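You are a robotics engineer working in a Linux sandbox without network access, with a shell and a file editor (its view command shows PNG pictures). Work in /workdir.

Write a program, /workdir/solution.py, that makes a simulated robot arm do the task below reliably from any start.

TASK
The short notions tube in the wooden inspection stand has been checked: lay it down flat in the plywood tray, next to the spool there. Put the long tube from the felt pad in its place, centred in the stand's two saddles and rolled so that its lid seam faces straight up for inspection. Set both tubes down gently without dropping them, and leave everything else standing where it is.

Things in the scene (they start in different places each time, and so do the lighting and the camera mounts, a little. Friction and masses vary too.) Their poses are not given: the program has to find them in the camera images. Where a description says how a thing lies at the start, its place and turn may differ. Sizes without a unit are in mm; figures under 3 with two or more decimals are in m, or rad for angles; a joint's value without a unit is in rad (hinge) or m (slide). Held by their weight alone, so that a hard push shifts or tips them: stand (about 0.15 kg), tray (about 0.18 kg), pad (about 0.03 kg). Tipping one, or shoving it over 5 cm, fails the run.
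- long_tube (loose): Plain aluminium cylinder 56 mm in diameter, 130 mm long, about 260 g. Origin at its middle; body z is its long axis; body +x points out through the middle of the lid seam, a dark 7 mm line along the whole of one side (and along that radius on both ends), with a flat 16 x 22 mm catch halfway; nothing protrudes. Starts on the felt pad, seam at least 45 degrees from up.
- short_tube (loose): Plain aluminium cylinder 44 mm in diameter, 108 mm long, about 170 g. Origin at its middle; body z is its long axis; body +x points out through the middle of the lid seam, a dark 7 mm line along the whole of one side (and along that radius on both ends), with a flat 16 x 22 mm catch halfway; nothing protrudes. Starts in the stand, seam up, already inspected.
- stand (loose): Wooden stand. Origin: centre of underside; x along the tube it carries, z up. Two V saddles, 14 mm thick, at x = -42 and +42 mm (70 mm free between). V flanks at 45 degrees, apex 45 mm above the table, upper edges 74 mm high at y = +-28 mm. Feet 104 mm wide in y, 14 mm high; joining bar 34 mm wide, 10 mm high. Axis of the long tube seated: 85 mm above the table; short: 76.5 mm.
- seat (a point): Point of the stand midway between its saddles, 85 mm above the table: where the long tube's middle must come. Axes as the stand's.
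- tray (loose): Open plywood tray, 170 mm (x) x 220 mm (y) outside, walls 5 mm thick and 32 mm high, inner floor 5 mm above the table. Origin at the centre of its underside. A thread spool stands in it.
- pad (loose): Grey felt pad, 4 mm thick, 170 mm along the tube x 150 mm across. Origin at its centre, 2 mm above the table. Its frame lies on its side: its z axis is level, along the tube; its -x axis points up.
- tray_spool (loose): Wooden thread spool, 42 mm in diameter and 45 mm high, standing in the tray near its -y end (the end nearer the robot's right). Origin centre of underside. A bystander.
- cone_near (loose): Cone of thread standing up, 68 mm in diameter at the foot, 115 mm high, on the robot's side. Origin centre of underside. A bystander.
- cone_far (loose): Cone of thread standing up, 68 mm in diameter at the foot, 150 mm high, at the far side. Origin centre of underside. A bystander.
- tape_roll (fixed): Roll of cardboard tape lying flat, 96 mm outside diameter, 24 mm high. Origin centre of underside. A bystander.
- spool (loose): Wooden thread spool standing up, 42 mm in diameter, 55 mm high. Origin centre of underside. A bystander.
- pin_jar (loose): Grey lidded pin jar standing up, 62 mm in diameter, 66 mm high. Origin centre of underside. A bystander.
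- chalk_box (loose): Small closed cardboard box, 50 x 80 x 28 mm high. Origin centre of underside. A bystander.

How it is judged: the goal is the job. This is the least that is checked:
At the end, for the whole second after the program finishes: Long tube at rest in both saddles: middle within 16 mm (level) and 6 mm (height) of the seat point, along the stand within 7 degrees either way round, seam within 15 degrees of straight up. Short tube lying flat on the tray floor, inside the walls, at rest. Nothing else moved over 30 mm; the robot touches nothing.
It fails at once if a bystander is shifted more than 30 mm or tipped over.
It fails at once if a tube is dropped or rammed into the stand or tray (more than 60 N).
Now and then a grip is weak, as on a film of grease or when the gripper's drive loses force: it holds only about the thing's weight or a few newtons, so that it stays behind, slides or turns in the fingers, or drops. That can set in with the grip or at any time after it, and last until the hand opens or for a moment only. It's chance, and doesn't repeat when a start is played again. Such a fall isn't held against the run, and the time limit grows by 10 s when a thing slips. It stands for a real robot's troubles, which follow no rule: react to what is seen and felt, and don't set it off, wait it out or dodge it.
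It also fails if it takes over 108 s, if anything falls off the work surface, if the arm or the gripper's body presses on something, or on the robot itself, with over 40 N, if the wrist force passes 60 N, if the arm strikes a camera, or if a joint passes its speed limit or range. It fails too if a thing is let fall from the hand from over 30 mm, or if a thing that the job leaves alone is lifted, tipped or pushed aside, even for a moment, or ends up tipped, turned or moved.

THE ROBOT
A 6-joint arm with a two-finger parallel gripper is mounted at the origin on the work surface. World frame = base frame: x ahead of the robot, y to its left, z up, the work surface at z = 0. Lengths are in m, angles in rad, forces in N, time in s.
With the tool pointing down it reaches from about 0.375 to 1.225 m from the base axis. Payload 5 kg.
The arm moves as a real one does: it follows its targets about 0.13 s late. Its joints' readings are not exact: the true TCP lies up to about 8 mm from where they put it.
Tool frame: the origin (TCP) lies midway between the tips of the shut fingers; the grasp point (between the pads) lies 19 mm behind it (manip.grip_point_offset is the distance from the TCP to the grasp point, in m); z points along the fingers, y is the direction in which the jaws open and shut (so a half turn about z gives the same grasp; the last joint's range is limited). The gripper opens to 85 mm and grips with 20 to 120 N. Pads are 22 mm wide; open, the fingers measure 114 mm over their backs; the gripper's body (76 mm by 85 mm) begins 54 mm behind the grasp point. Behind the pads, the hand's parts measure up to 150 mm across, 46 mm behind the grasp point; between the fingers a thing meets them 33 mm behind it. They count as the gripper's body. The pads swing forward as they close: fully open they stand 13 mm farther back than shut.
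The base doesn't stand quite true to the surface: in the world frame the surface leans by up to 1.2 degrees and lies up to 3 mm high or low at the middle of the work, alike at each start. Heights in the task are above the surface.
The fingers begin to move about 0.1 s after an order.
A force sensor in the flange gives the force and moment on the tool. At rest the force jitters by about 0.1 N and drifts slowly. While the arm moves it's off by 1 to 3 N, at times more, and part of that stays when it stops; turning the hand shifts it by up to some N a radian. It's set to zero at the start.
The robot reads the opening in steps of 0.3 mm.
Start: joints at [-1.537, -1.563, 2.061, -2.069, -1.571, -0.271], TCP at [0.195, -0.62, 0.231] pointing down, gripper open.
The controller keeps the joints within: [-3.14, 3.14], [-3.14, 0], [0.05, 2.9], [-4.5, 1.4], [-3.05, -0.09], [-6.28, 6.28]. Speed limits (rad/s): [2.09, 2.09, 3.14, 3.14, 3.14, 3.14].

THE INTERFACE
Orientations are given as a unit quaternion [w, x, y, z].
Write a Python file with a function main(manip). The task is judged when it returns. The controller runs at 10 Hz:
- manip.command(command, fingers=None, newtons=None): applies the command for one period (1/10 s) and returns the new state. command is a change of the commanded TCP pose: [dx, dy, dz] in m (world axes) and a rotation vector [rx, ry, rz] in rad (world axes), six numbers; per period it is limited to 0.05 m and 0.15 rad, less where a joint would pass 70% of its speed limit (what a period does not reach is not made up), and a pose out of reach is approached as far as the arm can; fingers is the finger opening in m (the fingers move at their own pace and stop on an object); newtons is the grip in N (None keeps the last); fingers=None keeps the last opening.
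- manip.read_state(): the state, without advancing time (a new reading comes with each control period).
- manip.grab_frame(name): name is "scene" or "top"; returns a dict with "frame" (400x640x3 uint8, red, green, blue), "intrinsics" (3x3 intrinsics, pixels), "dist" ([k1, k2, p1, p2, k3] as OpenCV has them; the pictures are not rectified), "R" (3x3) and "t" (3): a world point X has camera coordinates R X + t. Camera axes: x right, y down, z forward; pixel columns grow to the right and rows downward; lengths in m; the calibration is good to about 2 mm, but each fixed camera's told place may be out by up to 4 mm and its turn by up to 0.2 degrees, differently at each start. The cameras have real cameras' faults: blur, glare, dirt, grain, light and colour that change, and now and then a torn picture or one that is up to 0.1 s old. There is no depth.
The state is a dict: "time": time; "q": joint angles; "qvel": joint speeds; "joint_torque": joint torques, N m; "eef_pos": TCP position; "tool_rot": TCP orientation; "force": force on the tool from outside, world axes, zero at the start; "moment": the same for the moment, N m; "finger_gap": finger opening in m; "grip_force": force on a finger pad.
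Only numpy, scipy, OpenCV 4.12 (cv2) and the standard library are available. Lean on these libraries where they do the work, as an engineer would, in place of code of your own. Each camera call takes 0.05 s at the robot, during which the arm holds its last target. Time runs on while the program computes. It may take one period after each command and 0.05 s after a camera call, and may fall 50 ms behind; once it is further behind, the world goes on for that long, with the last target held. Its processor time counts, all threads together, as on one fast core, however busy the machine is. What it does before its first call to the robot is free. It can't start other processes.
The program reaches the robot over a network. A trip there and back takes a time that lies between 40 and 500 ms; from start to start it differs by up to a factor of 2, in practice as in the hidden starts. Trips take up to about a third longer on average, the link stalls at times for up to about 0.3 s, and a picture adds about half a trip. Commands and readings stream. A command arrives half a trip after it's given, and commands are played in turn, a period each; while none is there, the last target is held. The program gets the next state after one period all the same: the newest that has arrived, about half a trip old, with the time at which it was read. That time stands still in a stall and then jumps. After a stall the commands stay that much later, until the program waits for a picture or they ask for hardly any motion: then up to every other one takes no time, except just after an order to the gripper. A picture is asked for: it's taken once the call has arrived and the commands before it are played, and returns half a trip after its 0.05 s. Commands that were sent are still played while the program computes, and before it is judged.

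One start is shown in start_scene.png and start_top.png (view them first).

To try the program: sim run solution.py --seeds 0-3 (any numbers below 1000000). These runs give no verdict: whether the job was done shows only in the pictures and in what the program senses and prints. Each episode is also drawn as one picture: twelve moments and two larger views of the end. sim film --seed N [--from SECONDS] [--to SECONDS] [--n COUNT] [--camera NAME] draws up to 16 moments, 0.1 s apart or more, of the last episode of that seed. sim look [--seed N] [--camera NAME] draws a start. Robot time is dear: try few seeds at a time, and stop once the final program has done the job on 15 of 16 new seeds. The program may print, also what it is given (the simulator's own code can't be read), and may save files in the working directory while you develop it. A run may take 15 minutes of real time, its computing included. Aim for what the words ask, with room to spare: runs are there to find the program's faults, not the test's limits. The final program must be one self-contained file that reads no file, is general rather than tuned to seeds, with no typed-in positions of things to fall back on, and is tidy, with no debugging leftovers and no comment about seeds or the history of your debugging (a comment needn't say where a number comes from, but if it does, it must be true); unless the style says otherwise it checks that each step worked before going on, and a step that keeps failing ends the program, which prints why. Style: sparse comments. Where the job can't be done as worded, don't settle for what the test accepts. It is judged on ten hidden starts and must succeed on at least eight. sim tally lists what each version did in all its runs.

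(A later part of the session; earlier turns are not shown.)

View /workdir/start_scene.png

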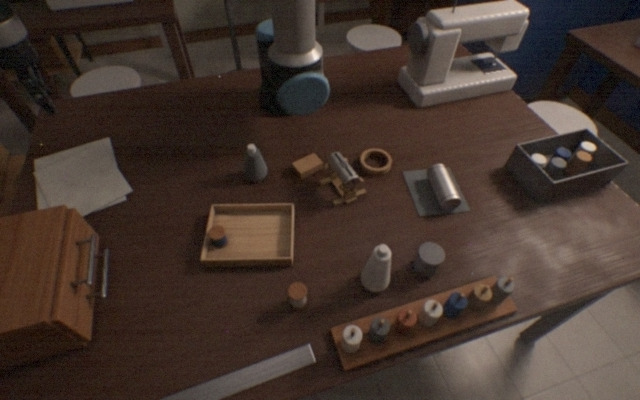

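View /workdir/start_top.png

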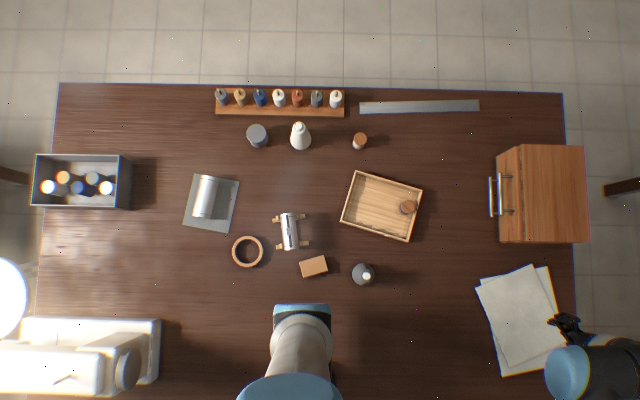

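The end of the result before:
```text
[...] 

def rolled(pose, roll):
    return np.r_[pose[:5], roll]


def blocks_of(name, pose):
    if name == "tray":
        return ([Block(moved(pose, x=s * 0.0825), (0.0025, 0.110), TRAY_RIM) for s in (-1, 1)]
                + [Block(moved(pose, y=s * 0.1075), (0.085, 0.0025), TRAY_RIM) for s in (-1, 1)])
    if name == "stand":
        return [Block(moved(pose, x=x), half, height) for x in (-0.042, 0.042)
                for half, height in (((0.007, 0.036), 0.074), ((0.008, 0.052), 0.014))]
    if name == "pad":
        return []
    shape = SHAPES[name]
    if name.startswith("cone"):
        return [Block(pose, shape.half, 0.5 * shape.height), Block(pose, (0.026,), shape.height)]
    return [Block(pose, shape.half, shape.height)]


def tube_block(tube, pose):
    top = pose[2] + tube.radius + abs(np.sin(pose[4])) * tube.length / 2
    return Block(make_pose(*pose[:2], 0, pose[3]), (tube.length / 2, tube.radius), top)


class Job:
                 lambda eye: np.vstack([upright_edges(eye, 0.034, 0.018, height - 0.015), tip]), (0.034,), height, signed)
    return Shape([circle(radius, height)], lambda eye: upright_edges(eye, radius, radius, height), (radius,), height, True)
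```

```bash
cd /workdir && cat p3_arm.py p4_job.py && cat off.py
```

```bash
cd /workdir && cat p1_vision.py p2_tubes.py
```

View /workdir/pics/film_31_24.png

```text


# ---------------------------------------------------------------- arm
# A hand pose is the pose of the middle of a tube in the grip, DEPTH behind the TCP.

PERIOD = 0.1
DEPTH = 0.016
MAX_GAP, GRIP = 0.085, 25
FIRST_LIFT = 0.016
DOWN = np.diag([1.0, -1.0, -1.0])
SHOULDER, UPPER_ARM, FOREARM, WRIST_1, WRIST_2, TOOL = 0.1807, 0.6127, 0.57155, 0.17415, 0.11985, 0.289
JOINT_SPEEDS = 0.55 * np.array([2.09, 2.09, 3.14, 3.14, 3.14, 3.14])
FAST, CARRY, NEAR, TURN_SPEED = 0.35, 0.25, 0.10, 1.0

# Upright prism; the surface beyond the cleared work area counts as built over.
Block = namedtuple("Block", "pose half height")
SURROUNDINGS = [Block(make_pose(0.5, -1.03), (1.0, 0.5), 0.17), Block(make_pose(0.5, 1.03), (1.0, 0.5), 0.17),
                Block(make_pose(1.33), (0.5, 1.0), 0.12)]


def kinematics(poses):
    """Joint angles and the arm's links, as (start, end, radius), for hand poses."""
    axes = heading(poses)
    back = axes[:, :, 2]
    wrist2 = poses[:, :3] + (TOOL - DEPTH) * back
    reach = np.hypot(*wrist2[:, :2].T)
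    q1 = np.arctan2(wrist2[:, 1], wrist2[:, 0]) - np.arcsin(np.minimum(WRIST_1 / reach, 1))
    ahead = np.stack([np.cos(q1), np.sin(q1), 0 * q1], 1)
    left = np.cross(UP, ahead)
    outward = unit(np.cross(left, back))
    wrist1 = wrist2 - WRIST_2 * outward
    u, v = (wrist1 * ahead).sum(1), wrist1[:, 2] - SHOULDER
    q3 = np.arccos(np.clip((u * u + v * v - UPPER_ARM ** 2 - FOREARM ** 2) / (2 * UPPER_ARM * FOREARM), -1, 1))
    q2 = -np.arctan2(v, u) - np.arctan2(FOREARM * np.sin(q3), UPPER_ARM + FOREARM * np.cos(q3))
    q4 = np.arctan2(-outward[:, 2], (outward * ahead).sum(1)) - np.pi / 2 - q2 - q3
    q5 = -np.arccos(-(left * back).sum(1))
    q6 = np.arctan2((axes[:, :, 1] * outward).sum(1), (axes[:, :, 0] * outward).sum(1))
    shoulder = SHOULDER * UP + WRIST_1 * left
    elbow = shoulder + UPPER_ARM * (np.cos(q2)[:, None] * ahead - np.sin(q2)[:, None] * UP)
    links = [(shoulder, elbow, 0.07), (elbow - 0.135 * left, wrist1 - 0.135 * left, 0.05),
             (wrist1 - 0.15 * left, wrist1 + 0.02 * left, 0.053), (wrist1, wrist2, 0.05),
             (wrist2 + 0.02 * back, poses[:, :3] + 0.10 * back, 0.05)]
    return np.stack([q1, q2, q3, q4, q5, q6], 1), links


def spheres(poses, gap, tube=None):
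    """Spheres that fill the arm, the hand and a carried tube: centres, radii, and which poses are in reach."""
    q, links = kinematics(poses)
    hand = [(0, s * y, z, r) for s in (-1, 1) for y, z, r in (
        (gap / 2 + 0.005, 0.002, 0.011), (gap / 2 + 0.005, 0.016, 0.011), (gap / 2 + 0.009, 0.032, 0.015),
        (0.035 + gap / 4, 0.050, 0.019), (0.042, 0.072, 0.022))]
    hand += [(x, y, 0.078, 0.024) for x in (-0.016, 0.016) for y in (-0.02, 0.02)]
    if tube:
        hand += [(x * (tube.length / 2 - 0.015), 0, 0, tube.radius + 0.002) for x in np.linspace(-1, 1, 5)]
    hand = np.array(hand)
    centres, radii = [poses[:, None, :3] + hand[:, :3] @ heading(poses).transpose(0, 2, 1)], [hand[:, 3]]
    for start, end, radius in links:
        share = np.linspace(0, 1, 2 + int(np.linalg.norm(end[0] - start[0]) / 0.05))[:, None]
        centres.append(start[:, None] + share * (end - start)[:, None])
        radii.append(np.full(len(share), radius))
    reachable = (q[:, 2] > 0.3) & (q[:, 2] < 2.68) & (abs(q[:, 3] + 1.55) < 2.75) & (abs(q[:, 4] + 1.57) < 1.3)
    return np.concatenate(centres, 1), np.concatenate(radii), reachable


def clearance(poses, blocks, gap, tube=None):
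    """Least distance from the robot to the blocks for each pose; negative where it collides or cannot reach."""
    centres, radii, reachable = spheres(np.array(poses), gap, tube)
    least = np.full(len(centres), np.inf)
    for block in blocks:
        level, above = outside(centres, block.pose, block.half), centres[..., 2] - block.height
        distance = np.hypot(np.maximum(level, 0), np.maximum(above, 0)) + np.minimum(np.maximum(level, above), 0)
        least = np.minimum(least, (distance - radii).min(1))
    return np.where(reachable, least, -1.0)


def sight(poses, eyes, points):
    """How far the robot keeps from the lines of sight, for each pose."""
    centres, radii, _ = spheres(poses, MAX_GAP)
    return np.min([(np.linalg.norm(np.cross(centres - point, unit(eye - point)), axis=-1) - radii).min(1)
                   for eye in eyes for point in points], 0)


def trajectory(start, legs):
    """Smoothed poses, one for each period, along straight legs given as (pose, speed)."""
    poses, times = [start], [0.0]
    for goal, speed in legs:
        points = np.linspace(poses[-1], goal, 9)
        change = points[1] - points[0]
        joints = abs(wrap(np.diff(kinematics(points)[0], axis=0))) / JOINT_SPEEDS
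        least = max(np.linalg.norm(change[:3]) / speed, np.linalg.norm(change[3:]) / TURN_SPEED, 1e-4)
        poses += list(points[1:])
        times += list(times[-1] + np.cumsum(np.maximum(joints.max(1), least)))
    ticks = np.arange(-3, np.ceil(times[-1] / PERIOD) + 5) * PERIOD
    return np.stack([np.convolve(np.interp(ticks, times, column), np.array([1, 2, 2, 2, 1]) / 8, "valid")
                     for column in np.array(poses).T], 1)


class Arm:
    def __init__(self, manip, axes, origin):
        self.manip, self.axes, self.origin = manip, axes, origin
        self.bias = np.zeros(3)
        self.gap, self.held, self.held_gap, self.slid = MAX_GAP, None, None, False
        self.state = manip.read_state()
        self.resync()

    def resync(self):
        self.target = self.state["eef_pos"], Rotation.from_quat(self.state["tool_rot"], scalar_first=True)
        self.pose = self.measured()

    def measured(self):
        axes = self.axes.T @ Rotation.from_quat(self.state["tool_rot"], scalar_first=True).as_matrix() @ DOWN
        place = (self.state["eef_pos"] - self.origin) @ self.axes - self.bias + DEPTH * axes[:, 2]
        return np.r_[place, Rotation.from_matrix(axes).as_euler("ZYX")]

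    def correct(self, error):
        """Take in that a thing was felt `error` away from where the cameras put it."""
        self.bias = self.bias + error
        self.pose = np.r_[self.pose[:3] - error, self.pose[3:]]

    def force(self):
        return self.state["force"] @ self.axes

    def step(self, pose):
        axes = heading(pose)
        place = self.origin + self.axes @ (pose[:3] + self.bias - DEPTH * axes[:, 2])
        turn = Rotation.from_matrix(self.axes @ axes @ DOWN)
        change = np.r_[place - self.target[0], (turn * self.target[1].inv()).as_rotvec()]
        self.state = self.manip.command(change, fingers=self.gap, newtons=GRIP)
        self.pose, self.target = np.array(pose), (place, turn)
        if self.held:
            shrink = self.held_gap - self.state["finger_gap"]
            self.slid |= abs(shrink) > 0.00045 or self.state["grip_force"] < 0.7 * GRIP
            if shrink > 0.006:
                tube, self.held = self.held, None
                raise Mishap(f"the {tube.name} slipped from the fingers", tube)

    def wait(self, periods):
        for _ in range(periods):
            self.step(self.pose)

    def move(self, *legs):
        for pose in trajectory(self.pose, legs):
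            self.step(pose)

    def settle(self, tolerance=0.0008):
        for _ in range(15):
            error = self.measured() - self.pose
            if np.linalg.norm(error[:3]) < tolerance and np.linalg.norm(wrap(error[3:])) < 0.01:
                return
            self.wait(1)
        goal = self.pose
        self.resync()
        self.move((goal, NEAR))
        self.wait(4)
        if np.linalg.norm((self.measured() - goal)[:3]) > 0.004:
            raise Mishap("the hand does not reach its target")

    def rest_force(self):
        self.settle()
        readings = []
        for _ in range(3):
            self.wait(1)
            readings.append(self.force())
        return np.mean(readings, 0)

    def creep(self, direction, lead, sideways=0.0):
        """One slow step, at most `lead` ahead of the readings: that bounds the force whatever the link does."""
        ahead = (self.pose - self.measured())[:3] @ direction
        self.step(self.pose + np.r_[direction * np.clip(lead - ahead, 0, lead / 3.5) + sideways, 0, 0, 0])

    def lower(self, expected, weight=0.0, across=None):
        """Creep down until the weight is borne, giving way along `across`. Returns the height of the contact."""
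        zero = self.rest_force()
        while self.pose[2] > expected - 0.016:
            force, height = self.force() - zero, self.measured()[2]
            sliding = weight and height < expected - 0.007 and force[2] > weight  # resting, in a weak grip
            if force[2] > weight + 2 or sliding:
                self.step(np.r_[self.pose[:2], height, self.pose[3:]])
                return height
            sideways = 0.0
            if across is not None:
                push = force @ across
                sideways = across * np.sign(push) * np.clip(0.0005 * (abs(push) - 1), 0, 0.0003)
            self.creep(-UP, 0.001 if weight and height < expected + 0.005 else 0.0016, sideways)
        raise Mishap("felt nothing where there should be contact")

    def open(self, gap):
        self.gap = gap
        for _ in range(15):
            self.wait(1)
            if self.state["finger_gap"] > gap - 0.006:
                return
        raise Failure("the fingers do not open")

    def close(self, tube):
        """Close the fingers slowly; returns whether they hold the tube firmly."""
        diameter = 2 * tube.radius
        for self.gap in np.arange(self.gap - 0.007, diameter - 0.008, -0.007):
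            self.wait(1)
        self.gap, firm = 0.0, 0
        for _ in range(12):
            self.wait(1)
            gap = self.state["finger_gap"]
            if gap < diameter - 0.008:
                raise Mishap(f"the fingers missed the {tube.name}", tube)
            firm = firm + 1 if gap < diameter + 0.004 and self.state["grip_force"] > 0.8 * GRIP else 0
            if firm == 2:
                self.held, self.held_gap, self.slid = tube, gap, False
                return True
        return False

    def take(self, tube):
        """Grip a tube and lift it a little. If the grip gives way, set the tube back and grip it anew."""
        start, opening = self.pose, self.gap
        for _ in range(3):
            if self.close(tube):
                self.move((start + make_pose(z=FIRST_LIFT), 0.4 * NEAR))
                self.wait(2)
                if not self.slid:
                    self.slid = self.held_gap < 2 * tube.radius - 0.002  # held by the very fingertips
                    return
                self.lower(start[2], tube.weight)
            print(f"weak grip on the {tube.name}")
            self.release(tube, opening)
            self.move((start, NEAR))
            self.settle()
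        raise Mishap(f"no firm grip on the {tube.name}", tube)

    def release(self, tube, opening):
        self.held = None
        self.wait(2)
        for self.gap in 2 * tube.radius + np.array([-0.001, 0.001, 0.004]):
            self.wait(1)
        self.open(opening)


# ---------------------------------------------------------------- job

CAMERAS = ("top", "scene")
TIME_LIMIT, SLIP_TIME, ROLL_TIME = 108, 10, 16
TILTS = rad(np.arange(-60, 61, 5))
BACK_OFF = 0.06
SAFE_HEIGHT = 0.025  # above a tube's place, even if it has slid to the fingertips
MAX_TRIES = 4


def raised(pose, height):
    return pose + make_pose(z=height)


def rolled(pose, roll):
    return np.r_[pose[:5], roll]


def blocks_of(name, pose):
    if name == "tray":
        return ([Block(moved(pose, x=s * 0.0825), (0.0025, 0.110), TRAY_RIM) for s in (-1, 1)]
                + [Block(moved(pose, y=s * 0.1075), (0.085, 0.0025), TRAY_RIM) for s in (-1, 1)])
    if name == "stand":
        return [Block(moved(pose, x=x), half, height) for x in (-0.042, 0.042)
                for half, height in (((0.007, 0.036), 0.074), ((0.008, 0.052), 0.014))]
    if name == "pad":
        return []
    shape = SHAPES[name]
    if name.startswith("cone"):
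        return [Block(pose, shape.half, 0.5 * shape.height), Block(pose, (0.026,), shape.height)]
    return [Block(pose, shape.half, shape.height)]


def tube_block(tube, pose):
    top = pose[2] + tube.radius + abs(np.sin(pose[4])) * tube.length / 2
    return Block(make_pose(*pose[:2], 0, pose[3]), (tube.length / 2, tube.radius), top)


class Job:
    def __init__(self, manip):
        self.manip = manip
        self.first_views = [View([manip.grab_frame(name) for _ in range(3)]) for name in CAMERAS]
        self.things, self.lookalikes, (self.axes, self.origin, self.shifts) = survey(self.first_views)
        self.refit_stand(self.first_views, SHORT)
        self.tubes = {SHORT: fit_tube(self.first_views, SHORT, self.seat(SHORT), 0.015, 0)[0]}
        self.tubes[LONG], score = fit_tube(self.first_views, LONG, raised(self.things["pad"], PAD_TOP + LONG.radius),
                                           0.024, 0.033, 0.16)
        if score < 0.6:
            raise Failure("cannot find the long tube on the pad")
        self.arm = Arm(manip, self.axes, self.origin)
        self.home = self.arm.pose
        self.deadline = TIME_LIMIT
        self.roll = np.pi
        note("things", {k: np.round(v[[0, 1, 3]], 2).tolist() for k, v in self.things.items() if k in ("stand", "pad", "tray")}, len(self.lookalikes), np.round(self.tubes[LONG], 3), round(score, 2))  # DEV

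    def seat(self, tube):
        return raised(self.things["stand"], tube.seat_height)

    def in_stand(self, tube):
        offset = to_local(self.tubes[tube][:3], self.seat(tube))
        turn = wrap(self.tubes[tube][3] - self.things["stand"][3], np.pi)
        return abs(offset[0]) < 0.03 and np.hypot(*offset[1:]) < 0.007 and abs(turn) < rad(8)

    def in_tray(self):
        pose = self.tubes[SHORT]
        ends = np.array([moved(pose, s * SHORT.length / 2)[:3] for s in (-1, 1)])
        inside = outside(ends, self.things["tray"], TRAY_HALF).max() < -0.003
        return inside and ends[:, 2].max() < TRAY_FLOOR + SHORT.radius + 0.008

    def blocks(self, ignore=None):
        blocks = [b for name, pose in [*self.things.items(), *self.lookalikes] for b in blocks_of(name, pose)]
        blocks += [tube_block(tube, pose) for tube, pose in self.tubes.items() if tube not in (ignore, self.arm.held)]
        return blocks + SURROUNDINGS

    def room(self, poses, gap=MAX_GAP, ignore=None):
        """Clearance at grip poses and on the way in to them."""
        poses = [moved(pose, z=back) for pose in poses for back in (0, BACK_OFF / 2, BACK_OFF)]
        return clearance(poses, self.blocks(ignore), gap).reshape(-1, 3).min(1)

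    def travel(self, goal, before=(), after=()):
        """Go to `goal` over the lowest clear way, with optional legs to leave and to arrive by."""
        arm = self.arm
        start = before[-1][0] if before else arm.pose
        blocks = self.blocks()
        gap, speed = (2 * arm.held.radius, CARRY) if arm.held else (MAX_GAP, FAST)
< truncated lines 322-343 >
...turn [(moved(self.arm.pose, z=BACK_OFF), 1.5 * NEAR)]

    def look(self, targets, then):
        """Take the hand off its tube and out of both cameras' way, not far from `then`, and take pictures."""
        before = self.leave()
        start = before[0][0]
        parks = np.array([make_pose(x, y, z, start[3], 0, roll) for x, y, z, roll in product(
            (0.42, 0.5, 0.58, 0.66), np.arange(-0.48, 0.49, 0.06), (0.15, 0.22), (0, start[5]))])
        ends = [moved(pose, x)[:3] for pose in targets for x in (-0.05, 0.05)]
        free = sight(parks, [v.eye for v in self.first_views], ends)
        cost = sum(np.maximum(np.linalg.norm((parks - p)[:, :3], axis=1) / FAST, abs(parks - p)[:, 5] / TURN_SPEED)
                   for p in (start, then))
        cost += 200 * np.maximum(0.05 - free, 0) + 100 * (clearance(parks, self.blocks(), MAX_GAP) < 0.03)
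        self.travel(parks[cost.argmin()], before)
        self.arm.wait(2)
        return [self.view(0, 2), self.view(1, 2)]

    def refit_stand(self, views, tube):
        """Find the stand's feet again, as seen past a seated tube; a falling tube may have pushed it."""
        feet = partial(stand_edges, tube=tube)
        stand, score = scan(views, feet, True, self.things["stand"], 0.006, 0.012, 0)
        if score < 0.9:
            stand, score = scan(views, feet, True, self.things["stand"], 0.036, 0.06, 0.32)
        note("stand moved", np.round(to_local(stand[:3], self.things["stand"]) * 1e3, 1), np.degrees(stand[3] - self.things["stand"][3]).round(1), round(score, 2))  # DEV
        if score < 0.55:
            raise Failure("the stand is not seen standing in its place")
        self.things["stand"] = stand

    def calibrate(self):
        """Feel the short tube from above and from the side, to tie the arm's readings to the cameras."""
        arm, seat = self.arm, self.seat(SHORT)
        top = raised(seat, SHORT.radius + DEPTH)
        arm.gap = 0.0
        self.travel(raised(top, 0.04), after=[(raised(top, 0.012), NEAR)])
        arm.correct((arm.lower(top[2]) - top[2]) * UP)
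        arm.move((raised(top, 0.008), NEAR))
        arm.open(2 * SHORT.radius + 0.028)
        arm.move((seat, NEAR))
        zero, across = arm.rest_force(), heading(seat)[:, 1]
        play = arm.state["finger_gap"] / 2 - SHORT.radius
        if clearance([moved(seat, y=0.02), moved(seat, y=-0.02)], self.blocks(SHORT), arm.gap).argmax() == 1:
            across = -across
        while arm.state["grip_force"] < 0.1 and (zero - arm.force()) @ across < 3:
            shift = (arm.pose - seat)[:3] @ across
            if shift > 2 * play + 0.003:
                raise Failure("cannot feel the short tube in the stand")
            arm.creep(across, 0.0035)
        arm.correct(((arm.measured() - seat)[:3] @ across - play) * across)
        arm.move((seat, NEAR))
        note("bias", np.round(arm.bias * 1e3, 1))  # DEV

    def pick(self, tube):
        """Grip a tube where it lies, with the hand as nearly square to it as the things around allow."""
        arm, pose = self.arm, self.tubes[tube].copy()
        if abs(wrap(pose[3])) > np.pi / 2:
            pose[3:5] = wrap(pose[3], np.pi), -pose[4]
        options = list(product((0, -0.012, 0.012), rad([0, -12, 12, -22, 22])))
        grips = [moved(rolled(pose, tilt), along) for along, tilt in options]
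        gaps = (MAX_GAP, 2 * tube.radius + 0.016, 2 * tube.radius + 0.009)
        rooms = np.array([self.room(grips, gap, tube) for gap in gaps])
        gap, best = np.unravel_index(np.minimum(rooms, 0.006).argmax(), rooms.shape)
        if rooms[gap, best] < -0.004:
            raise Failure(f"no room for the fingers around the {tube.name}")
        arm.gap = gaps[gap]
        self.travel(moved(grips[best], z=BACK_OFF), after=[(grips[best], NEAR)])
        arm.settle(0.002)
        arm.take(tube)
        return options[best][0]

    def lift(self):
        """The leg that takes a gripped tube clear of where it lay."""
        return [(raised(self.arm.pose, 0.03), NEAR)]

    def set_down(self, goal, before=(), across=None):
        """Lower the held tube onto `goal` until it rests, and let go."""
        arm, tube = self.arm, self.arm.held
        if np.linalg.norm((arm.pose - goal)[:3]) > SAFE_HEIGHT + 0.005:
            self.travel(raised(goal, 0.05), before, [(raised(goal, SAFE_HEIGHT), 0.6 * NEAR)])
            arm.wait(1)
        if not arm.slid:
            arm.move((raised(goal, 0.012), 0.4 * NEAR))
        else:  # with the hand upright, a tube that has slid still comes down in the middle
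            arm.move((raised(arm.pose, goal[2] + SAFE_HEIGHT - arm.pose[2]), NEAR),
                     (raised(rolled(goal, 0), SAFE_HEIGHT), NEAR))
        arm.lower(goal[2], tube.weight, across)
        note("set down", np.round(to_local(arm.pose[:3], rolled(goal, 0)) * 1e3, 1), np.degrees(arm.pose[5]).round(), "SLID" * bool(arm.slid))  # DEV
        arm.release(tube, 2 * tube.radius + 0.022)

    def tray_spot(self):
        tray = self.things["tray"]
        spool = to_local(self.things["tray_spool"][:3], tray)
        return moved(tray, 0, min(spool[1] + 0.088, 0.045), TRAY_FLOOR + SHORT.radius)

    def stow_short(self):
        arm = self.arm
        if np.linalg.norm(arm.pose - self.seat(SHORT)) < 0.003:
            along = to_local(arm.pose[:3], self.tubes[SHORT])[0]
            arm.settle()
            arm.take(SHORT)
        else:
            along = self.pick(SHORT)
        spot = self.tray_spot()
        self.set_down(moved(spot, along), self.lift())
        self.tubes[SHORT] = spot
        self.check_short(self.look([spot], raised(self.tubes[LONG], 0.1)))

    def check_short(self, views):
        self.tubes[SHORT], score = fit_tube(views, SHORT, self.tubes[SHORT], 0.012, 0.045, 0.08)
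        note("short in tray", np.round(to_local(self.tubes[SHORT][:3], self.tray_spot()) * 1e3, 1), round(score, 2))  # DEV
        if score < 0.7 or not self.in_tray():
            raise Mishap("the short tube is not seen lying in the tray", SHORT)

    def read_held_seam(self):
        """Show the held tube's end to the scene camera; returns the seam's roll from the hand's."""
        arm, start = self.arm, self.arm.pose
        yaw = np.arctan2(*(self.first_views[1].eye - start[:3])[1::-1])
        shows = [make_pose(start[0] + d * np.cos(yaw), start[1] + d * np.sin(yaw), z, yaw, -0.5)
                 for z in (0.12, 0.16, 0.2, 0.25) for d in (0, 0.05, 0.1, 0.15)]
        rooms = clearance(shows, self.blocks(), 2 * LONG.radius, LONG)
        self.travel(shows[np.argmax(np.minimum(rooms, 0.03))], self.lift())
        arm.wait(2)
        roll, strength = peak(end_seam(self.view(1, 2), LONG, arm.pose))
        note("held seam", np.degrees(roll).round(1), round(strength, 2))  # DEV
        return roll if strength > 0.08 else np.pi

    def tilt_range(self):
        """The least and greatest roll of the hand that keep it clear of things at the stand."""
        rooms = self.room([rolled(self.seat(LONG), tilt) for tilt in TILTS], ignore=LONG)
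        clear = rooms >= min(0.012, rooms.max() - 0.002)
        low = high = min(np.flatnonzero(clear), key=lambda i: abs(TILTS[i]))
        while low > 0 and clear[low - 1]:
            low -= 1
        while high + 1 < len(TILTS) and clear[high + 1]:
            high += 1
        note("tilts", np.degrees(TILTS[[low, high]]))  # DEV
        return TILTS[low], TILTS[high]

    def set_in_stand(self, goal, seam):
        """Seat the long tube, whose seam is at `seam` from the hand, and look at the result."""
        seat = self.seat(LONG)
        self.set_down(goal, across=heading(seat)[:, 1])
        self.tubes[LONG], self.roll = seat, wrap(seam + self.arm.pose[5])
        views = self.look([seat, self.tubes[SHORT]], raised(seat, 0.1))
        self.inspect(views)
        if self.in_tray():
            self.check_short(views)

    def inspect(self, views):
        """Measure where the long tube sits in the stand and where its seam is."""
        self.refit_stand(views, LONG)
        seat = self.seat(LONG)
        self.tubes[LONG], score = fit_tube(views, LONG, seat, 0.027, 0)
        note("long in stand", np.round(to_local(self.tubes[LONG][:3], seat) * 1e3, 1), np.degrees(self.tubes[LONG][3] - seat[3]).round(1), round(score, 2))  # DEV
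        if score < 0.75 or not self.in_stand(LONG):
            raise Mishap("the long tube is not seen in the saddles", LONG)
        along, across, _ = to_local(self.tubes[LONG][:3], seat)
        turn = make_pose(yaw=wrap(self.tubes[LONG][3] - seat[3], np.pi))
        self.things["stand"] = moved(self.things["stand"], y=across / 2) + turn / 2
        self.tubes[LONG] = moved(self.seat(LONG), along)
        evidence = [side_seam(view, LONG, self.tubes[LONG]) for view in views]
        roll, strength = peak(sum(evidence))
        note("seam expected", np.degrees(self.roll).round(1), "seen", np.degrees(roll).round(1), round(strength, 2), [(float(np.degrees(peak(e)[0]).round(1)), round(float(peak(e)[1]), 2)) for e in evidence])  # DEV
        if strength > 0.25:
            self.roll = roll
        elif abs(self.roll) < rad(50):
            self.roll = np.pi

    def fetch_long(self):
        along = self.pick(LONG)
        seam = self.read_held_seam()
        low, high = self.tilt_range()
        if low - rad(3) <= -seam <= high + rad(3):
            tilt = np.clip(-seam, low, high)
        else:
            tilt = min((low, high), key=lambda t: abs(wrap(seam + t)))
            spare = (high - low) - abs(wrap(seam + tilt))
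            tilt = np.clip(tilt - np.sign(tilt) * np.clip(spare / 2, 0, abs(tilt)), low, high)
        self.set_in_stand(moved(rolled(self.seat(LONG), tilt), along), seam)

    def roll_long(self):
        """Take the tube with the hand tilted one way, lift it a little, and set it back tilted the other way."""
        arm, seat = self.arm, self.seat(LONG)
        low, high = self.tilt_range()
        change = np.clip(-self.roll, low - high, high - low)
        first = np.clip(-change / 2, low - min(change, 0), high - max(change, 0))
        along = np.clip(to_local(self.tubes[LONG][:3], seat)[0] / 2, -0.008, 0.008)
        grip, goal = moved(rolled(seat, first), along), moved(rolled(seat, first + change), -along)
        arm.gap = 2 * LONG.radius + 0.024
        self.travel(moved(grip, z=BACK_OFF), after=[(raised(grip, 0.001), NEAR)])
        arm.settle(0.0015)
        arm.take(LONG)
        arm.move((raised(goal, FIRST_LIFT), NEAR))
        self.set_in_stand(goal, self.roll - first)

    def recover(self, lost):
        """Move out of the pictures and find the tubes again, once they lie still."""
        arm = self.arm
        if arm.held:
            raise Failure(f"stuck with the {arm.held.name} in the hand")
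        arm.gap = 2 * lost.radius + 0.024
        last = self.tubes.pop(lost)
        self.travel(self.home, self.leave())
        other = LONG if lost is SHORT else SHORT
        for _ in range(4):
            views = [self.view(0, 2), self.view(1, 2)]
            self.refit_stand(views, LONG)
            self.tubes[other] = self.locate(views, other, self.tubes[other])
            found = self.locate(views, lost, last)
            last, score = fit_tube([self.view(0, 1), self.view(1, 1)], lost, found, 0.009, 0.009)
            if score > 0.55 and np.linalg.norm((last - found)[:3]) < 0.004:
                break
        else:
            raise Failure(f"the {lost.name} is not seen lying still")
        self.tubes[lost] = last
        for name in ("tray", "tray_spool"):
            self.things[name] = refit(views, name, self.things[name])
        if self.in_stand(LONG):
            self.inspect(views)

    def locate(self, views, tube, last):
        """Look for a tube where it last lay, in the stand, and anywhere else."""
        other = LONG if tube is SHORT else SHORT
        fits = [fit_tube(views, tube, last, 0.024, 0 if last[2] > 0.07 else 0.033, 0.16)]
        if fits[0][1] < 0.9:
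            allowed = np.ones(GRID.shape[:2], bool)
            if other in self.tubes:
                block = tube_block(other, self.tubes[other])
                allowed = outside(GRID, block.pose, block.half) > 0.01
            fits.append(find_stray(views, self.first_views, tube, allowed))
            if not (other in self.tubes and self.in_stand(other)):
                fits.append(fit_tube(views, tube, self.seat(tube), 0.027, 0))
        note("locate", tube.name, [(np.round(p, 3).tolist(), round(float(s), 2)) for p, s in fits])  # DEV
        pose, score = max(fits, key=lambda f: f[1])
        if score < 0.6:
            raise Failure(f"cannot find the {tube.name} again")
        return pose

    def next_step(self):
        tray_blocked = outside(self.tubes[LONG][:3], self.things["tray"], TRAY_HALF) < 0.02
        if not self.in_tray() and (self.in_stand(SHORT) or not tray_blocked):
            return SHORT, self.stow_short
        if not self.in_stand(LONG):
            return LONG, self.fetch_long
        if abs(self.roll) > rad(5) or abs(to_local(self.tubes[LONG][:3], self.seat(LONG))[0]) > 0.005:
            return LONG, self.roll_long
        return None, None

    def run(self):
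        self.calibrate()
        mishaps = 0
        while True:
            tube, step = self.next_step()
            note("step", step and step.__name__)  # DEV
            if step is None:
                return
            if self.manip.read_state()["time"] > self.deadline - ROLL_TIME:
                raise Failure(f"no time left for {step.__name__}")
            try:
                step()
            except Mishap as mishap:
                print(mishap)
                mishaps += 1
                if mishaps == MAX_TRIES:
                    raise Failure("too many mishaps") from mishap
                if self.arm.slid:
                    self.deadline = TIME_LIMIT + SLIP_TIME
                self.recover(mishap.tube or tube)


def main(manip):
    try:
        job = Job(manip)
        job.run()
        print(f"Done: the short tube is in the tray, the long tube's seam {np.degrees(job.roll):.0f} degrees from up.")
    except (Failure, Mishap) as failure:
        print(f"Stopped: {failure}")
import pickle,sys,numpy as np
exec(open('all.py').read().replace('def main(','def main_('))
np.set_printoptions(precision=3,suppress=True,linewidth=200)
def note(*a): print(*a)
class Fake:
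    def __init__(s,frames,state): s.fr=list(frames); s.st=state
    def grab_frame(s,n):
        i=[k for k,f in enumerate(s.fr) if f[0]==n][0]; return s.fr.pop(i)[2]
    def read_state(s): return s.st
def load(p):
    log,frames,notes=pickle.load(open(p,'rb')); return Job(Fake(frames,log[0][3])),log,frames,notes
def dump(log,a,b,job=None):
    for i in range(a,min(b,len(log))):
        c,f,N,s=log[i]; print(i,'%.2f'%s['time'],(c[:3]*1e3).round(1),(s['eef_pos']*1e3).round(1),'F',s['force'].round(1),round(f*1e3),'gap%.1f'%(s['finger_gap']*1e3),'%.1f'%s['grip_force'])
```

```text
"""Swap the tube in the inspection stand and roll the new one seam up.

All poses are in the table frame (the world frame, levelled to the work surface) unless named world.
"""
from collections import namedtuple
from functools import partial
from itertools import product

import cv2
import numpy as np
from scipy.ndimage import gaussian_filter1d
from scipy.optimize import least_squares
from scipy.spatial.transform import Rotation

cv2.setNumThreads(1)

Tube = namedtuple("Tube", "name radius length seat_height weight")
LONG = Tube("long tube", 0.028, 0.130, 0.085, 2.55)
SHORT = Tube("short tube", 0.022, 0.108, 0.0765, 1.67)
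PAD_TOP, TRAY_FLOOR, TRAY_RIM = 0.004, 0.005, 0.032
TRAY_HALF, PAD_HALF = (0.085, 0.110), (0.085, 0.075)
UP = np.array([0.0, 0.0, 1.0])
rad = np.radians


class Failure(Exception):
    pass


class Mishap(Exception):
    """A step went wrong in a way that a new look and another try may mend."""

    def __init__(self, message, tube=None):
        super().__init__(message)
        self.tube = tube


def wrap(angle, period=2 * np.pi):
    return (angle + period / 2) % period - period / 2


def unit(v):
    return v / np.linalg.norm(v, axis=-1, keepdims=True)


def make_pose(x=0.0, y=0.0, z=0.0, yaw=0.0, pitch=0.0, roll=0.0):
    """x runs along a tube or the stand; with no pitch and roll the hand points straight down."""
    return np.array([x, y, z, yaw, pitch, roll])


def heading(pose):
    return Rotation.from_euler("ZYX", pose[..., 3:]).as_matrix()


def moved(pose, x=0.0, y=0.0, z=0.0):
    """The pose shifted along its own axes."""
    return np.r_[pose[:3] + heading(pose) @ [x, y, z], pose[3:]]


def to_local(points, pose):
    return (points - pose[:3]) @ heading(pose)


# ---------------------------------------------------------------- shapes
# An edge is a row (point, tangent); it runs anticlockwise round the brighter side as the camera sees it.

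def line(a, b, step=0.006):
    a, b = np.array(a, float), np.array(b, float)
    n = max(2, round(np.linalg.norm(b - a) / step))
    points = a + (np.arange(n)[:, None] + 0.5) / n * (b - a)
    return np.hstack([points, np.tile(unit(b - a), (n, 1))])


def reverse(edges):
    return edges * [1, 1, 1, -1, -1, -1]


def rectangle(hx, hy, z, x=0.0, step=0.006):
    corners = [(x - hx, -hy, z), (x + hx, -hy, z), (x + hx, hy, z), (x - hx, hy, z)]
    return np.vstack([line(a, b, step) for a, b in zip(corners, corners[1:] + corners[:1])])


def circle(radius, z):
    a = np.linspace(0, 2 * np.pi, round(radius * 1200), endpoint=False)
    c, s, zero = np.cos(a), np.sin(a), 0 * a
    return np.stack([radius * c, radius * s, zero + z, -s, c, zero], 1)


def tube_edges(tube, eye, z=0.0):
    """Outline of a tube along x, seen from `eye` in the tube's frame."""
    r, h = tube.radius, tube.length / 2
    facing = unit((eye - z * UP) * [0, 1, 1])
    side, along = r * np.cross([1, 0, 0], facing), np.array([h, 0, 0])
    edges = [line(s * (side - along), s * (side + along)) for s in (-1, 1)]
    for end in (-1, 1):
        rim = circle(r, end * h)[:, [2, 0, 1, 5, 3, 4]]
        rim = rim[rim[:, :3] @ facing > 0.2 * r]
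        edges += [reverse(rim) if end > 0 else rim] * 2
    return np.vstack(edges) + [0, 0, z, 0, 0, 0]


def seam_edges(tube):
    half = tube.length / 4 - 0.010
    return reverse(np.vstack([rectangle(half, 0.0038, tube.seat_height + tube.radius, s * (half + 0.011), 0.005)
                              for s in (-1, 1)]))


def stand_edges(eye, tube):
    feet = np.vstack([rectangle(0.008, 0.052, 0.013, x, 0.003) for x in (-0.042, 0.042)])
    feet = feet[abs(feet[:, 1]) > 0.020]
    feet[np.cross(feet[:, 3:], UP) @ unit(eye) > 0.15, 2] = 0.008
    rays = feet[:, None, :3] + np.arange(0, 0.15, 0.004)[:, None] * unit(eye)
    x, y, z = abs(rays[..., 0]), abs(rays[..., 1]), rays[..., 2]
    hidden = (abs(x - 0.042) < 0.009) & (z > 0.018) & (z < 0.075) & (y < np.clip(z - 0.025, 0.019, 0.038))
    if tube:
        hidden |= (x < tube.length / 2 + 0.002) & (np.hypot(y, z - tube.seat_height) < tube.radius + 0.002)
    return feet[~hidden.any(1)]


def loaded_stand_edges(eye):
    return np.vstack([stand_edges(eye, SHORT), tube_edges(SHORT, eye, SHORT.seat_height), seam_edges(SHORT)])


def tray_edges(eye):
    outer = rectangle(*TRAY_HALF, TRAY_RIM)
    inner = reverse(rectangle(0.080, 0.105, TRAY_RIM))
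    facing = np.cross(outer[:, 3:], UP) @ unit(eye) > 0.1
    outer[facing, 2] = 0.0
    return np.vstack([outer[~facing], outer[~facing], outer[facing][::2], inner[::2]])


def upright_edges(eye, foot, top, height):
    facing = unit(eye * [1, 1, 0])
    lean = (foot - top) / height * eye[2] / np.hypot(*eye[:2])
    base, lid = circle(foot, 0), circle(top, height)
    edges = [base[base[:, :3] @ facing > -lean * foot], lid if foot == top else lid[lid[:, :3] @ facing < 0]]
    if lean < 1:
        for s in (-1, 1):
            out = -lean * facing + s * np.sqrt(1 - lean ** 2) * np.cross(UP, facing)
            edges.append(line(*(foot * out, top * out + height * UP)[::s]))
    return np.vstack(edges)


# layers: level outlines for the coarse search; edges(eye): outline for the fine fit;
# half: half sizes of the footprint (one number if round); signed: brighter than its surroundings.
Shape = namedtuple("Shape", "layers edges half height signed")


def flat_shape(outline, half, height, signed=True):
    return Shape([outline], lambda eye: outline, half, height, signed)


def cone_shape(height, signed):
    tip = circle(0.011, height)
    return Shape([circle(0.034, 0), tip],
                 lambda eye: np.vstack([upright_edges(eye, 0.034, 0.018, height - 0.015), tip]), (0.034,), height, signed)


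def can_shape(radius, height):
    return Shape([circle(radius, height)], lambda eye: upright_edges(eye, radius, radius, height), (radius,), height, True)


SHAPES = {
    "tray": Shape([rectangle(*TRAY_HALF, TRAY_RIM)], tray_edges, TRAY_HALF, TRAY_RIM, True),
    "pad": flat_shape(rectangle(*PAD_HALF, 0.003), PAD_HALF, PAD_TOP),
    "tape_roll": flat_shape(np.vstack([circle(0.048, 0.024), reverse(circle(0.038, 0.024))]), (0.048,), 0.024),
    "chalk_box": flat_shape(rectangle(0.025, 0.040, 0.028), (0.025, 0.040), 0.028),
    "stand": Shape([rectangle(0.054, 0.022, 0.08), seam_edges(SHORT), stand_edges(UP, SHORT)[::2]],
                   loaded_stand_edges, (0.057, 0.052), 0.074, True),
    "cone_far": cone_shape(0.150, True),
    "cone_near": cone_shape(0.115, False),
    "pin_jar": can_shape(0.031, 0.066),
    "tray_spool": flat_shape(circle(0.021, 0.050), (0.021,), 0.050, False),
    "spool": can_shape(0.021, 0.055),
}
LANDMARKS = ("tray", "pad", "tape_roll", "chalk_box", "pin_jar")


def outside(points, pose, half):
    """Level distance from the footprint, negative inside."""
    local = to_local(points, pose)[..., :2]
    if len(half) == 1:
        return np.linalg.norm(local, axis=-1) - half[0]
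    d = abs(local) - half
    return np.linalg.norm(np.maximum(d, 0), axis=-1) + np.minimum(d.max(-1), 0)


# ---------------------------------------------------------------- pictures

CELL = 0.004
GRID_X, GRID_Y = np.arange(0.14, 0.94, CELL), np.arange(-0.66, 0.66, CELL)
GRID = np.dstack([*np.meshgrid(GRID_X, GRID_Y), np.zeros((len(GRID_Y), len(GRID_X)))])


def edge_field(image, signed, power):
    """Gradient if signed, else colour edges at twice their angle; strong edges are compressed."""
    gx, gy = (cv2.Sobel(image, cv2.CV_32F, *d, scale=0.125) for d in ((1, 0), (0, 1)))
    if signed:
        a, b = (cv2.transform(g, np.float32([[0.1, 0.55, 0.35]])) for g in (gx, gy))
        energy = a * a + b * b
    else:
        xx, yy, xy = (cv2.transform(m, np.ones((1, 3), np.float32)) for m in (gx * gx, gy * gy, gx * gy))
        a, b, energy = xx - yy, 2 * xy, xx + yy
    knee = np.float32(12 * np.median(energy[::7, ::7]) + 1e-5)
    scale = cv2.pow(energy / knee + 1, -power) / knee
    scale = np.sqrt(scale) if signed else scale
    return cv2.merge([a * scale, b * scale])


def sample(image, uv):
    uv = np.ascontiguousarray(uv, np.float32)
    values = cv2.remap(image, uv.reshape(-1, *uv.shape[-2:]), None, cv2.INTER_LINEAR)
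    return values.reshape(uv.shape[:-1] + image.shape[2:])


class View:
    """A few frames of one camera, merged, undistorted and enlarged."""
    ZOOM = 1.5

    def __init__(self, frames):
        stack = np.array([f["frame"] for f in frames], np.float32)
        for frame in stack:  # the brightest glints come out black
            frame[(frame < 20) & (cv2.dilate(frame, np.ones((3, 3))) > 250)] = 255
        stack *= (stack.mean() / stack.mean((1, 2, 3)))[:, None, None, None]
        image = stack.sum(0)
        image = (image - stack.max(0) - stack.min(0)) / (len(stack) - 2) if len(stack) > 2 else image / len(stack)
        ring = np.array([[1, 1, 1], [1, 0, 1], [1, 1, 1]], np.uint8)
        stuck = (image > cv2.dilate(image, ring) + 25) | (image < cv2.erode(image, ring) - 25)
        image[stuck] = cv2.medianBlur(image, 3)[stuck]
        first = frames[0]
        self.K = np.diag([self.ZOOM, self.ZOOM, 1]) @ first["intrinsics"]
        size = tuple(round(n * self.ZOOM) for n in image.shape[1::-1])
        maps = cv2.initUndistortRectifyMap(np.array(first["intrinsics"]), np.array(first["dist"]), None, self.K,
                                           size, cv2.CV_32FC1)
        image = cv2.remap(image, *maps, cv2.INTER_CUBIC, borderMode=cv2.BORDER_REPLICATE)
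        self.log = np.log(np.maximum(image, 0) / np.median(image[::5, ::5]) + 1).astype(np.float32)
        self.grey = np.log(np.maximum(image @ np.float32([0.2, 0.6, 0.2]), 0) + 0.3 * np.median(image[::5, ::5]))
        self.smooth = cv2.GaussianBlur(self.log, (0, 0), 0.8)
        self.R = np.array(first["R"])
        self.eye = -self.R.T @ first["t"]
        self.fields = {}

    def reframe(self, axes, origin, shift):
        self.R, self.eye = self.R @ axes, (self.eye + shift - origin) @ axes
        self.fields = {}

    def pixels(self, points):
        p = (points - self.eye) @ (self.K @ self.R).T
        return p[..., :2] / p[..., 2:]

    def field(self, signed, z=None):
        """Edge field of the picture, or of the level plane at height z on the search grid."""
        if (signed, z) not in self.fields:
            if z is None:
                self.fields[signed, z] = edge_field(self.smooth, signed, 0.7 if signed else 0.9)
            else:
                self.fields[signed, z] = edge_field(sample(self.smooth, self.pixels(GRID + z * UP)), signed, 1.0)
        return self.fields[signed, z]

    def match(self, edges, signed, origins, axes):
        """Mean edge strength along a model's edges, for many placements of it."""
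        project = self.K @ self.R
        spin = (project @ axes).transpose(0, 2, 1).astype(np.float32)
        edges = edges.astype(np.float32)
        p = edges[:, :3] @ spin + ((origins - self.eye) @ project.T).astype(np.float32)[:, None]
        t = edges[:, 3:6] @ spin
        uv = p[..., :2] / p[..., 2:]
        du, dv = t[..., 0] - uv[..., 0] * t[..., 2], t[..., 1] - uv[..., 1] * t[..., 2]
        a, b = np.moveaxis(sample(self.field(signed), uv), -1, 0)
        norm = du * du + dv * dv + 1e-6
        if signed:
            strength = (a * dv - b * du) / np.sqrt(norm)
        else:
            strength = (a * (dv * dv - du * du) - 2 * b * du * dv) / norm
        strength = np.maximum(strength, -0.4)
        return strength @ edges[:, 6] if edges.shape[1] > 6 else strength.mean(1)


def climb(score, start, steps, rounds):
    """Maximise a batched score on ever finer grids around the best point so far."""
    moves = np.array(list(product(*[(0, -s, s) if s else (0,) for s in (*steps, 0, 0)[:6]])))
    best = np.array(start, float)
    for _ in range(rounds):
        for _ in range(3):
            scores = score(best + moves)
            best = best + moves[scores.argmax()]
            if scores.argmax() == 0:
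                break
        moves = moves / 2
    return best, scores.max()


def refine(views, edges, signed, pose, steps, rounds=4):
    outlines = [edges(to_local(v.eye, pose)) for v in views]

    def score(poses):
        axes = heading(poses)
        return sum(v.match(e, signed, poses[:, :3], axes) for v, e in zip(views, outlines)) / len(views)

    return climb(score, pose, steps, rounds)


def scan(views, edges, signed, pose, along, across, turn):
    """Best fit of a model within the given distances and turn of `pose`."""
    def span(limit, step):
        return np.linspace(-limit, limit, 2 * round(limit / step) + 1)

    changes = np.array(list(product(span(along, 0.003), span(across, 0.003), [0], span(turn, 0.08), [0], [0])))
    poses = pose + np.c_[changes[:, :3] @ heading(pose).T, changes[:, 3:]]
    axes = heading(poses)
    scores = sum(v.match(edges(to_local(v.eye, pose)), signed, poses[:, :3], axes) for v in views)
    return refine(views, edges, signed, poses[scores.argmax()], (0.001, 0.001, 0, 0.02), 3)


def candidates(views, layers, signed, allowed, turns, count):
    """Best placements of level outlines within the allowed grid cells."""
    half = int(max(np.hypot(*layer[:, :2].T).max() for layer in layers) / CELL) + 2
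    x, y, w, h = cv2.boundingRect(allowed.astype(np.uint8))
    window = np.s_[max(y - half, 0):y + h + half, max(x - half, 0):x + w + half]
    fields = [cv2.split(sum(v.field(signed, layer[0, 2])[window] for v in views)) for layer in layers]
    yaws = np.arange(turns) * np.pi / turns - np.pi / 2
    scores = np.zeros((turns,) + allowed[window].shape, np.float32)
    for score, yaw in zip(scores, yaws):
        for layer, field in zip(layers, fields):
            cells = np.round((layer[:, :3] @ heading(make_pose(yaw=yaw)).T)[:, :2] / CELL).astype(int) + half
            normal = (np.arctan2(layer[:, 4], layer[:, 3]) + yaw + np.pi / 2) * (1 if signed else 2)
            for channel, weights in zip(field, (np.cos(normal), np.sin(normal))):
                kernel = np.zeros((2 * half + 1,) * 2, np.float32)
                np.add.at(kernel, (cells[:, 1], cells[:, 0]), weights * (layer[:, 6] if layer.shape[1] > 6 else 1))
                score += cv2.filter2D(channel, -1, kernel, borderType=cv2.BORDER_CONSTANT)
    best = np.where(allowed[window], scores.max(0), -1e9).astype(np.float32)
    rows, cols = np.nonzero((best == cv2.dilate(best, np.ones((7, 7)))) & allowed[window])
    order = np.argsort(-best[rows, cols])[:count]
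    return [make_pose(*GRID[window][r, c], yaws[scores[:, r, c].argmax()]) for r, c in zip(rows[order], cols[order])]


def search(views, name, allowed, levelled):
    """Placements of a shape as (score, pose), best first. Until levelled, the cameras may disagree a little."""
    shape = SHAPES[name]
    boxy = len(shape.half) == 2
    turns = 1 if not boxy else 12 if name == "chalk_box" else 20
    found = []
    for pose in candidates(views, shape.layers, shape.signed, allowed, turns, 14 if name == "spool" else 6):
        steps = (0.003, 0.003, 0, 0.05 * boxy)
        if levelled:
            pose, score = refine(views, shape.edges, shape.signed, pose, steps, 3)
        else:
            fits = [refine([v], shape.edges, shape.signed, pose, steps, 3) for v in views]
            pose, score = (np.mean(values, 0) for values in zip(*fits))
        found.append((score, pose))
    return sorted(found, key=lambda f: -f[0])


def refit(views, name, pose):
    shape = SHAPES[name]
    return refine(views, shape.edges, shape.signed, pose, (0.002, 0.002, 0, 0.01 * (len(shape.half) == 2)))[0]


def level_table(views, things):
    """Surface plane and camera shifts that make both cameras agree on the landmarks."""
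    gaps = np.array([refit(views[:1], name, things[name]) - refit(views[1:], name, things[name])
                     for name in LANDMARKS])[:, :2]
    places = np.array([things[name][:3] for name in LANDMARKS])
    middle = places.mean(0)
    slopes = [(v.eye - places)[:, :2] / v.eye[2] for v in views]

    def residuals(p):
        height = p[0] + (places - middle)[:, :2] @ p[1:3]
        error = gaps + (slopes[0] - slopes[1]) * height[:, None] + p[3:5]
        return np.r_[error.ravel() / 0.001, p / [0.003, 0.012, 0.012, 0.004, 0.004]]

    p = least_squares(residuals, np.zeros(5), loss="soft_l1", x_scale=0.01).x
    axes = Rotation.from_rotvec([p[2], -p[1], 0]).as_matrix()
    origin = middle + p[0] * UP - axes @ middle
    return axes, origin, [np.array([*p[3:5], 0]) * s for s in (0.5, -0.5)]


def survey(views):
    """Find all things but the long tube, and whatever else could be a bystander; level the views."""
    things, lookalikes, free = {}, [], np.ones(GRID.shape[:2], bool)
    for name, shape in SHAPES.items():
        allowed = free
        if name == "tray_spool":
            allowed = (outside(GRID, things["tray"], TRAY_HALF) < -0.024) & (to_local(GRID, things["tray"])[..., 1] < 0)
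        elif name.startswith("cone"):
            beyond = GRID[..., 0] > (things["tray"][0] + things["pad"][0]) / 2
            allowed = free & (beyond if name == "cone_far" else ~beyond)
        found = search(views, name, allowed, LANDMARKS[-1] in things)
        if found[0][0] < (0.55 if name in ("tray", "pad", "stand") else 0.25):
            raise Failure(f"cannot find the {name}")
        things[name] = found[0][1]
        if name not in ("tray", "pad", "stand", "tray_spool"):
            lookalikes += [(name, pose) for score, pose in found[1:] if score > 0.8 * found[0][0]]
        free = free & (outside(GRID, things[name], shape.half) > 0.015)
        if name == LANDMARKS[-1]:
            axes, origin, shifts = level_table(views, things)
            for view, shift in zip(views, shifts):
                view.reframe(axes, origin, shift)
    things = {name: refit(views, name, pose) for name, pose in things.items()}
    lookalikes = [(name, pose) for name, pose in lookalikes
                  if all(outside(pose[:3], things[other], SHAPES[other].half) > 0.02 for other in things)]
    return things, lookalikes, (axes, origin, shifts)


# ---------------------------------------------------------------- tubes
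# Roll is the turn about a tube's x axis, zero with the seam up.

ROLLS = rad(np.arange(-180, 180, 1.0))
RADIALS = np.stack([0 * ROLLS, -np.sin(ROLLS), np.cos(ROLLS)], 1)


def weighted(edges, weight):
    edges = np.vstack(edges)
    return np.c_[edges, np.full(len(edges), weight / len(edges))]


def tube_details(tube, eye):
    """Weighted edges without polarity: the outline, and lengthwise shading inside it but not around it."""
    r, h = tube.radius, tube.length / 2
    facing = unit(eye * [0, 1, 1])
    side, along = np.cross([1, 0, 0], facing), np.array([1.0, 0, 0])
    sides = [line(s * r * side - h * along, s * r * side + h * along, 0.01) for s in (-1, 1)]
    around = [line(s * d * side - h * along, s * d * side + h * along, 0.015)
              for s in (-1, 1) for d in (r + 0.006, r + 0.010)]
    shading, ends = [], []
    for across in np.linspace(-0.9, 0.9, 11):
        surface = r * (across * side + np.sqrt(1 - across ** 2) * facing)
        shading.append(line(surface - h * along, surface + h * along, 0.013))
        around += [line(surface + end * (h + 0.005) * along, surface + end * (h + 0.015) * along) for end in (-1, 1)]
    for end in (-1, 1):
        rim = circle(r, end * (h - 0.001))[:, [2, 0, 1, 5, 3, 4]]
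        ends.append(rim[(rim[:, :3] @ facing > 0) | (end * unit(eye)[0] > 0.3)])
    return np.vstack([weighted(sides, 0.4), weighted(ends, 1), weighted(shading, 1), weighted(around, -0.7)])


def fit_tube(views, tube, pose, along, across, turn=0.0):
    return scan(views, partial(tube_details, tube), False, pose, along, across, turn)


def find_stray(views, first_views, tube, allowed):
    """Pose and score of the most tube-like thing that was not there at the start."""
    details = partial(tube_details, tube)
    layer = details(UP)
    layer[:, 2] = tube.radius + 0.01
    found = []
    for pose in candidates(views[:1], [layer], False, allowed, 18, 14):
        ray = pose[:3] + layer[0, 2] * UP - views[0].eye
        for z in np.arange(tube.radius + 0.002, 0.1, 0.016):
            start = np.r_[views[0].eye + ray * (z - views[0].eye[2]) / ray[2], pose[3:]]
            fit, score = refine(views, details, False, start, (0.004, 0.004, 0, 0.06), 1)
            before = np.mean([v.match(details(to_local(v.eye, fit)), False, fit[None, :3], heading(fit[None]))
                              for v in first_views])
            found.append((score - max(before, 0), fit))
    score, pose = max(found, key=lambda f: f[0])
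    leaning, leaning_score = refine(views, details, False, pose, (0.002, 0.002, 0.003, 0.03, 0.08), 3)
    level, level_score = refine(views, details, False, np.r_[pose[:2], tube.radius + 0.002, pose[3:]],
                                (0.003, 0.003, 0, 0.03), 3)
    return (leaning if leaning_score > level_score + 0.1 else level), score


def side_seam(view, tube, pose):
    """Evidence for each roll: two dark dashes with the brighter catch between them."""
    def profile(start, stop):
        x = np.linspace(start, stop, 12)
        points = np.r_[-x, x][:, None, None] * [1, 0, 0] + tube.radius * RADIALS
        values = sample(view.grey, view.pixels(pose[:3] + points @ heading(pose).T))
        return gaussian_filter1d(values.mean(0), 3, mode="wrap")

    dashes, catch = profile(0.016, tube.length / 2 - 0.012), profile(0.001, 0.007)
    step = round(np.degrees(0.008 / tube.radius))
    line_depth = (np.roll(dashes, step) + np.roll(dashes, -step)) / 2 - dashes
    facing = RADIALS @ unit(to_local(view.eye, pose) * [0, 1, 1])
    evidence = np.sqrt(np.maximum(line_depth, 0) * np.maximum(catch - dashes, 0))
    return evidence * np.clip(4 * (facing - 0.3), 0, 1)


def end_seam(view, tube, pose):
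    """Evidence for each roll from the dark radius on the end face that is shown to the camera."""
    rim = circle(tube.radius - 0.001, 0)[:, [2, 0, 1, 5, 3, 4]]
    axes, centre = heading(pose), moved(pose, tube.length / 2)[:3]
    span = np.arange(-0.018, 0.0181, 0.001)
    origins = centre + np.array(list(product([0], span, span))) @ axes.T
    scores = view.match(rim, False, origins, np.broadcast_to(axes, (len(origins), 3, 3)))
    centre = origins[scores.argmax()]
    tangents = np.cross([1, 0, 0], RADIALS)
    offsets = np.arange(-0.013, 0.0131, 0.001)[:, None, None, None]
    points = np.linspace(0.003, tube.radius - 0.005, 12)[:, None, None] * RADIALS + offsets * tangents
    strips = sample(view.grey, view.pixels(centre + points @ axes.T))
    left, middle, right = strips[:-14], strips[7:-7], strips[14:]
    depth = (left + right) / 2 - abs(left - right) / 2 - middle
    return depth.mean(1).max(0)


def peak(evidence):
    """Roll at the middle of the highest peak, and the peak's height."""
    best = evidence.argmax()
    offsets = wrap(ROLLS - ROLLS[best])
    weights = np.maximum(evidence - evidence[best] / 2, 0) * (abs(offsets) < rad(25)) + 1e-12
    return wrap(ROLLS[best] + offsets @ weights / weights.sum()), evidence[best]
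```

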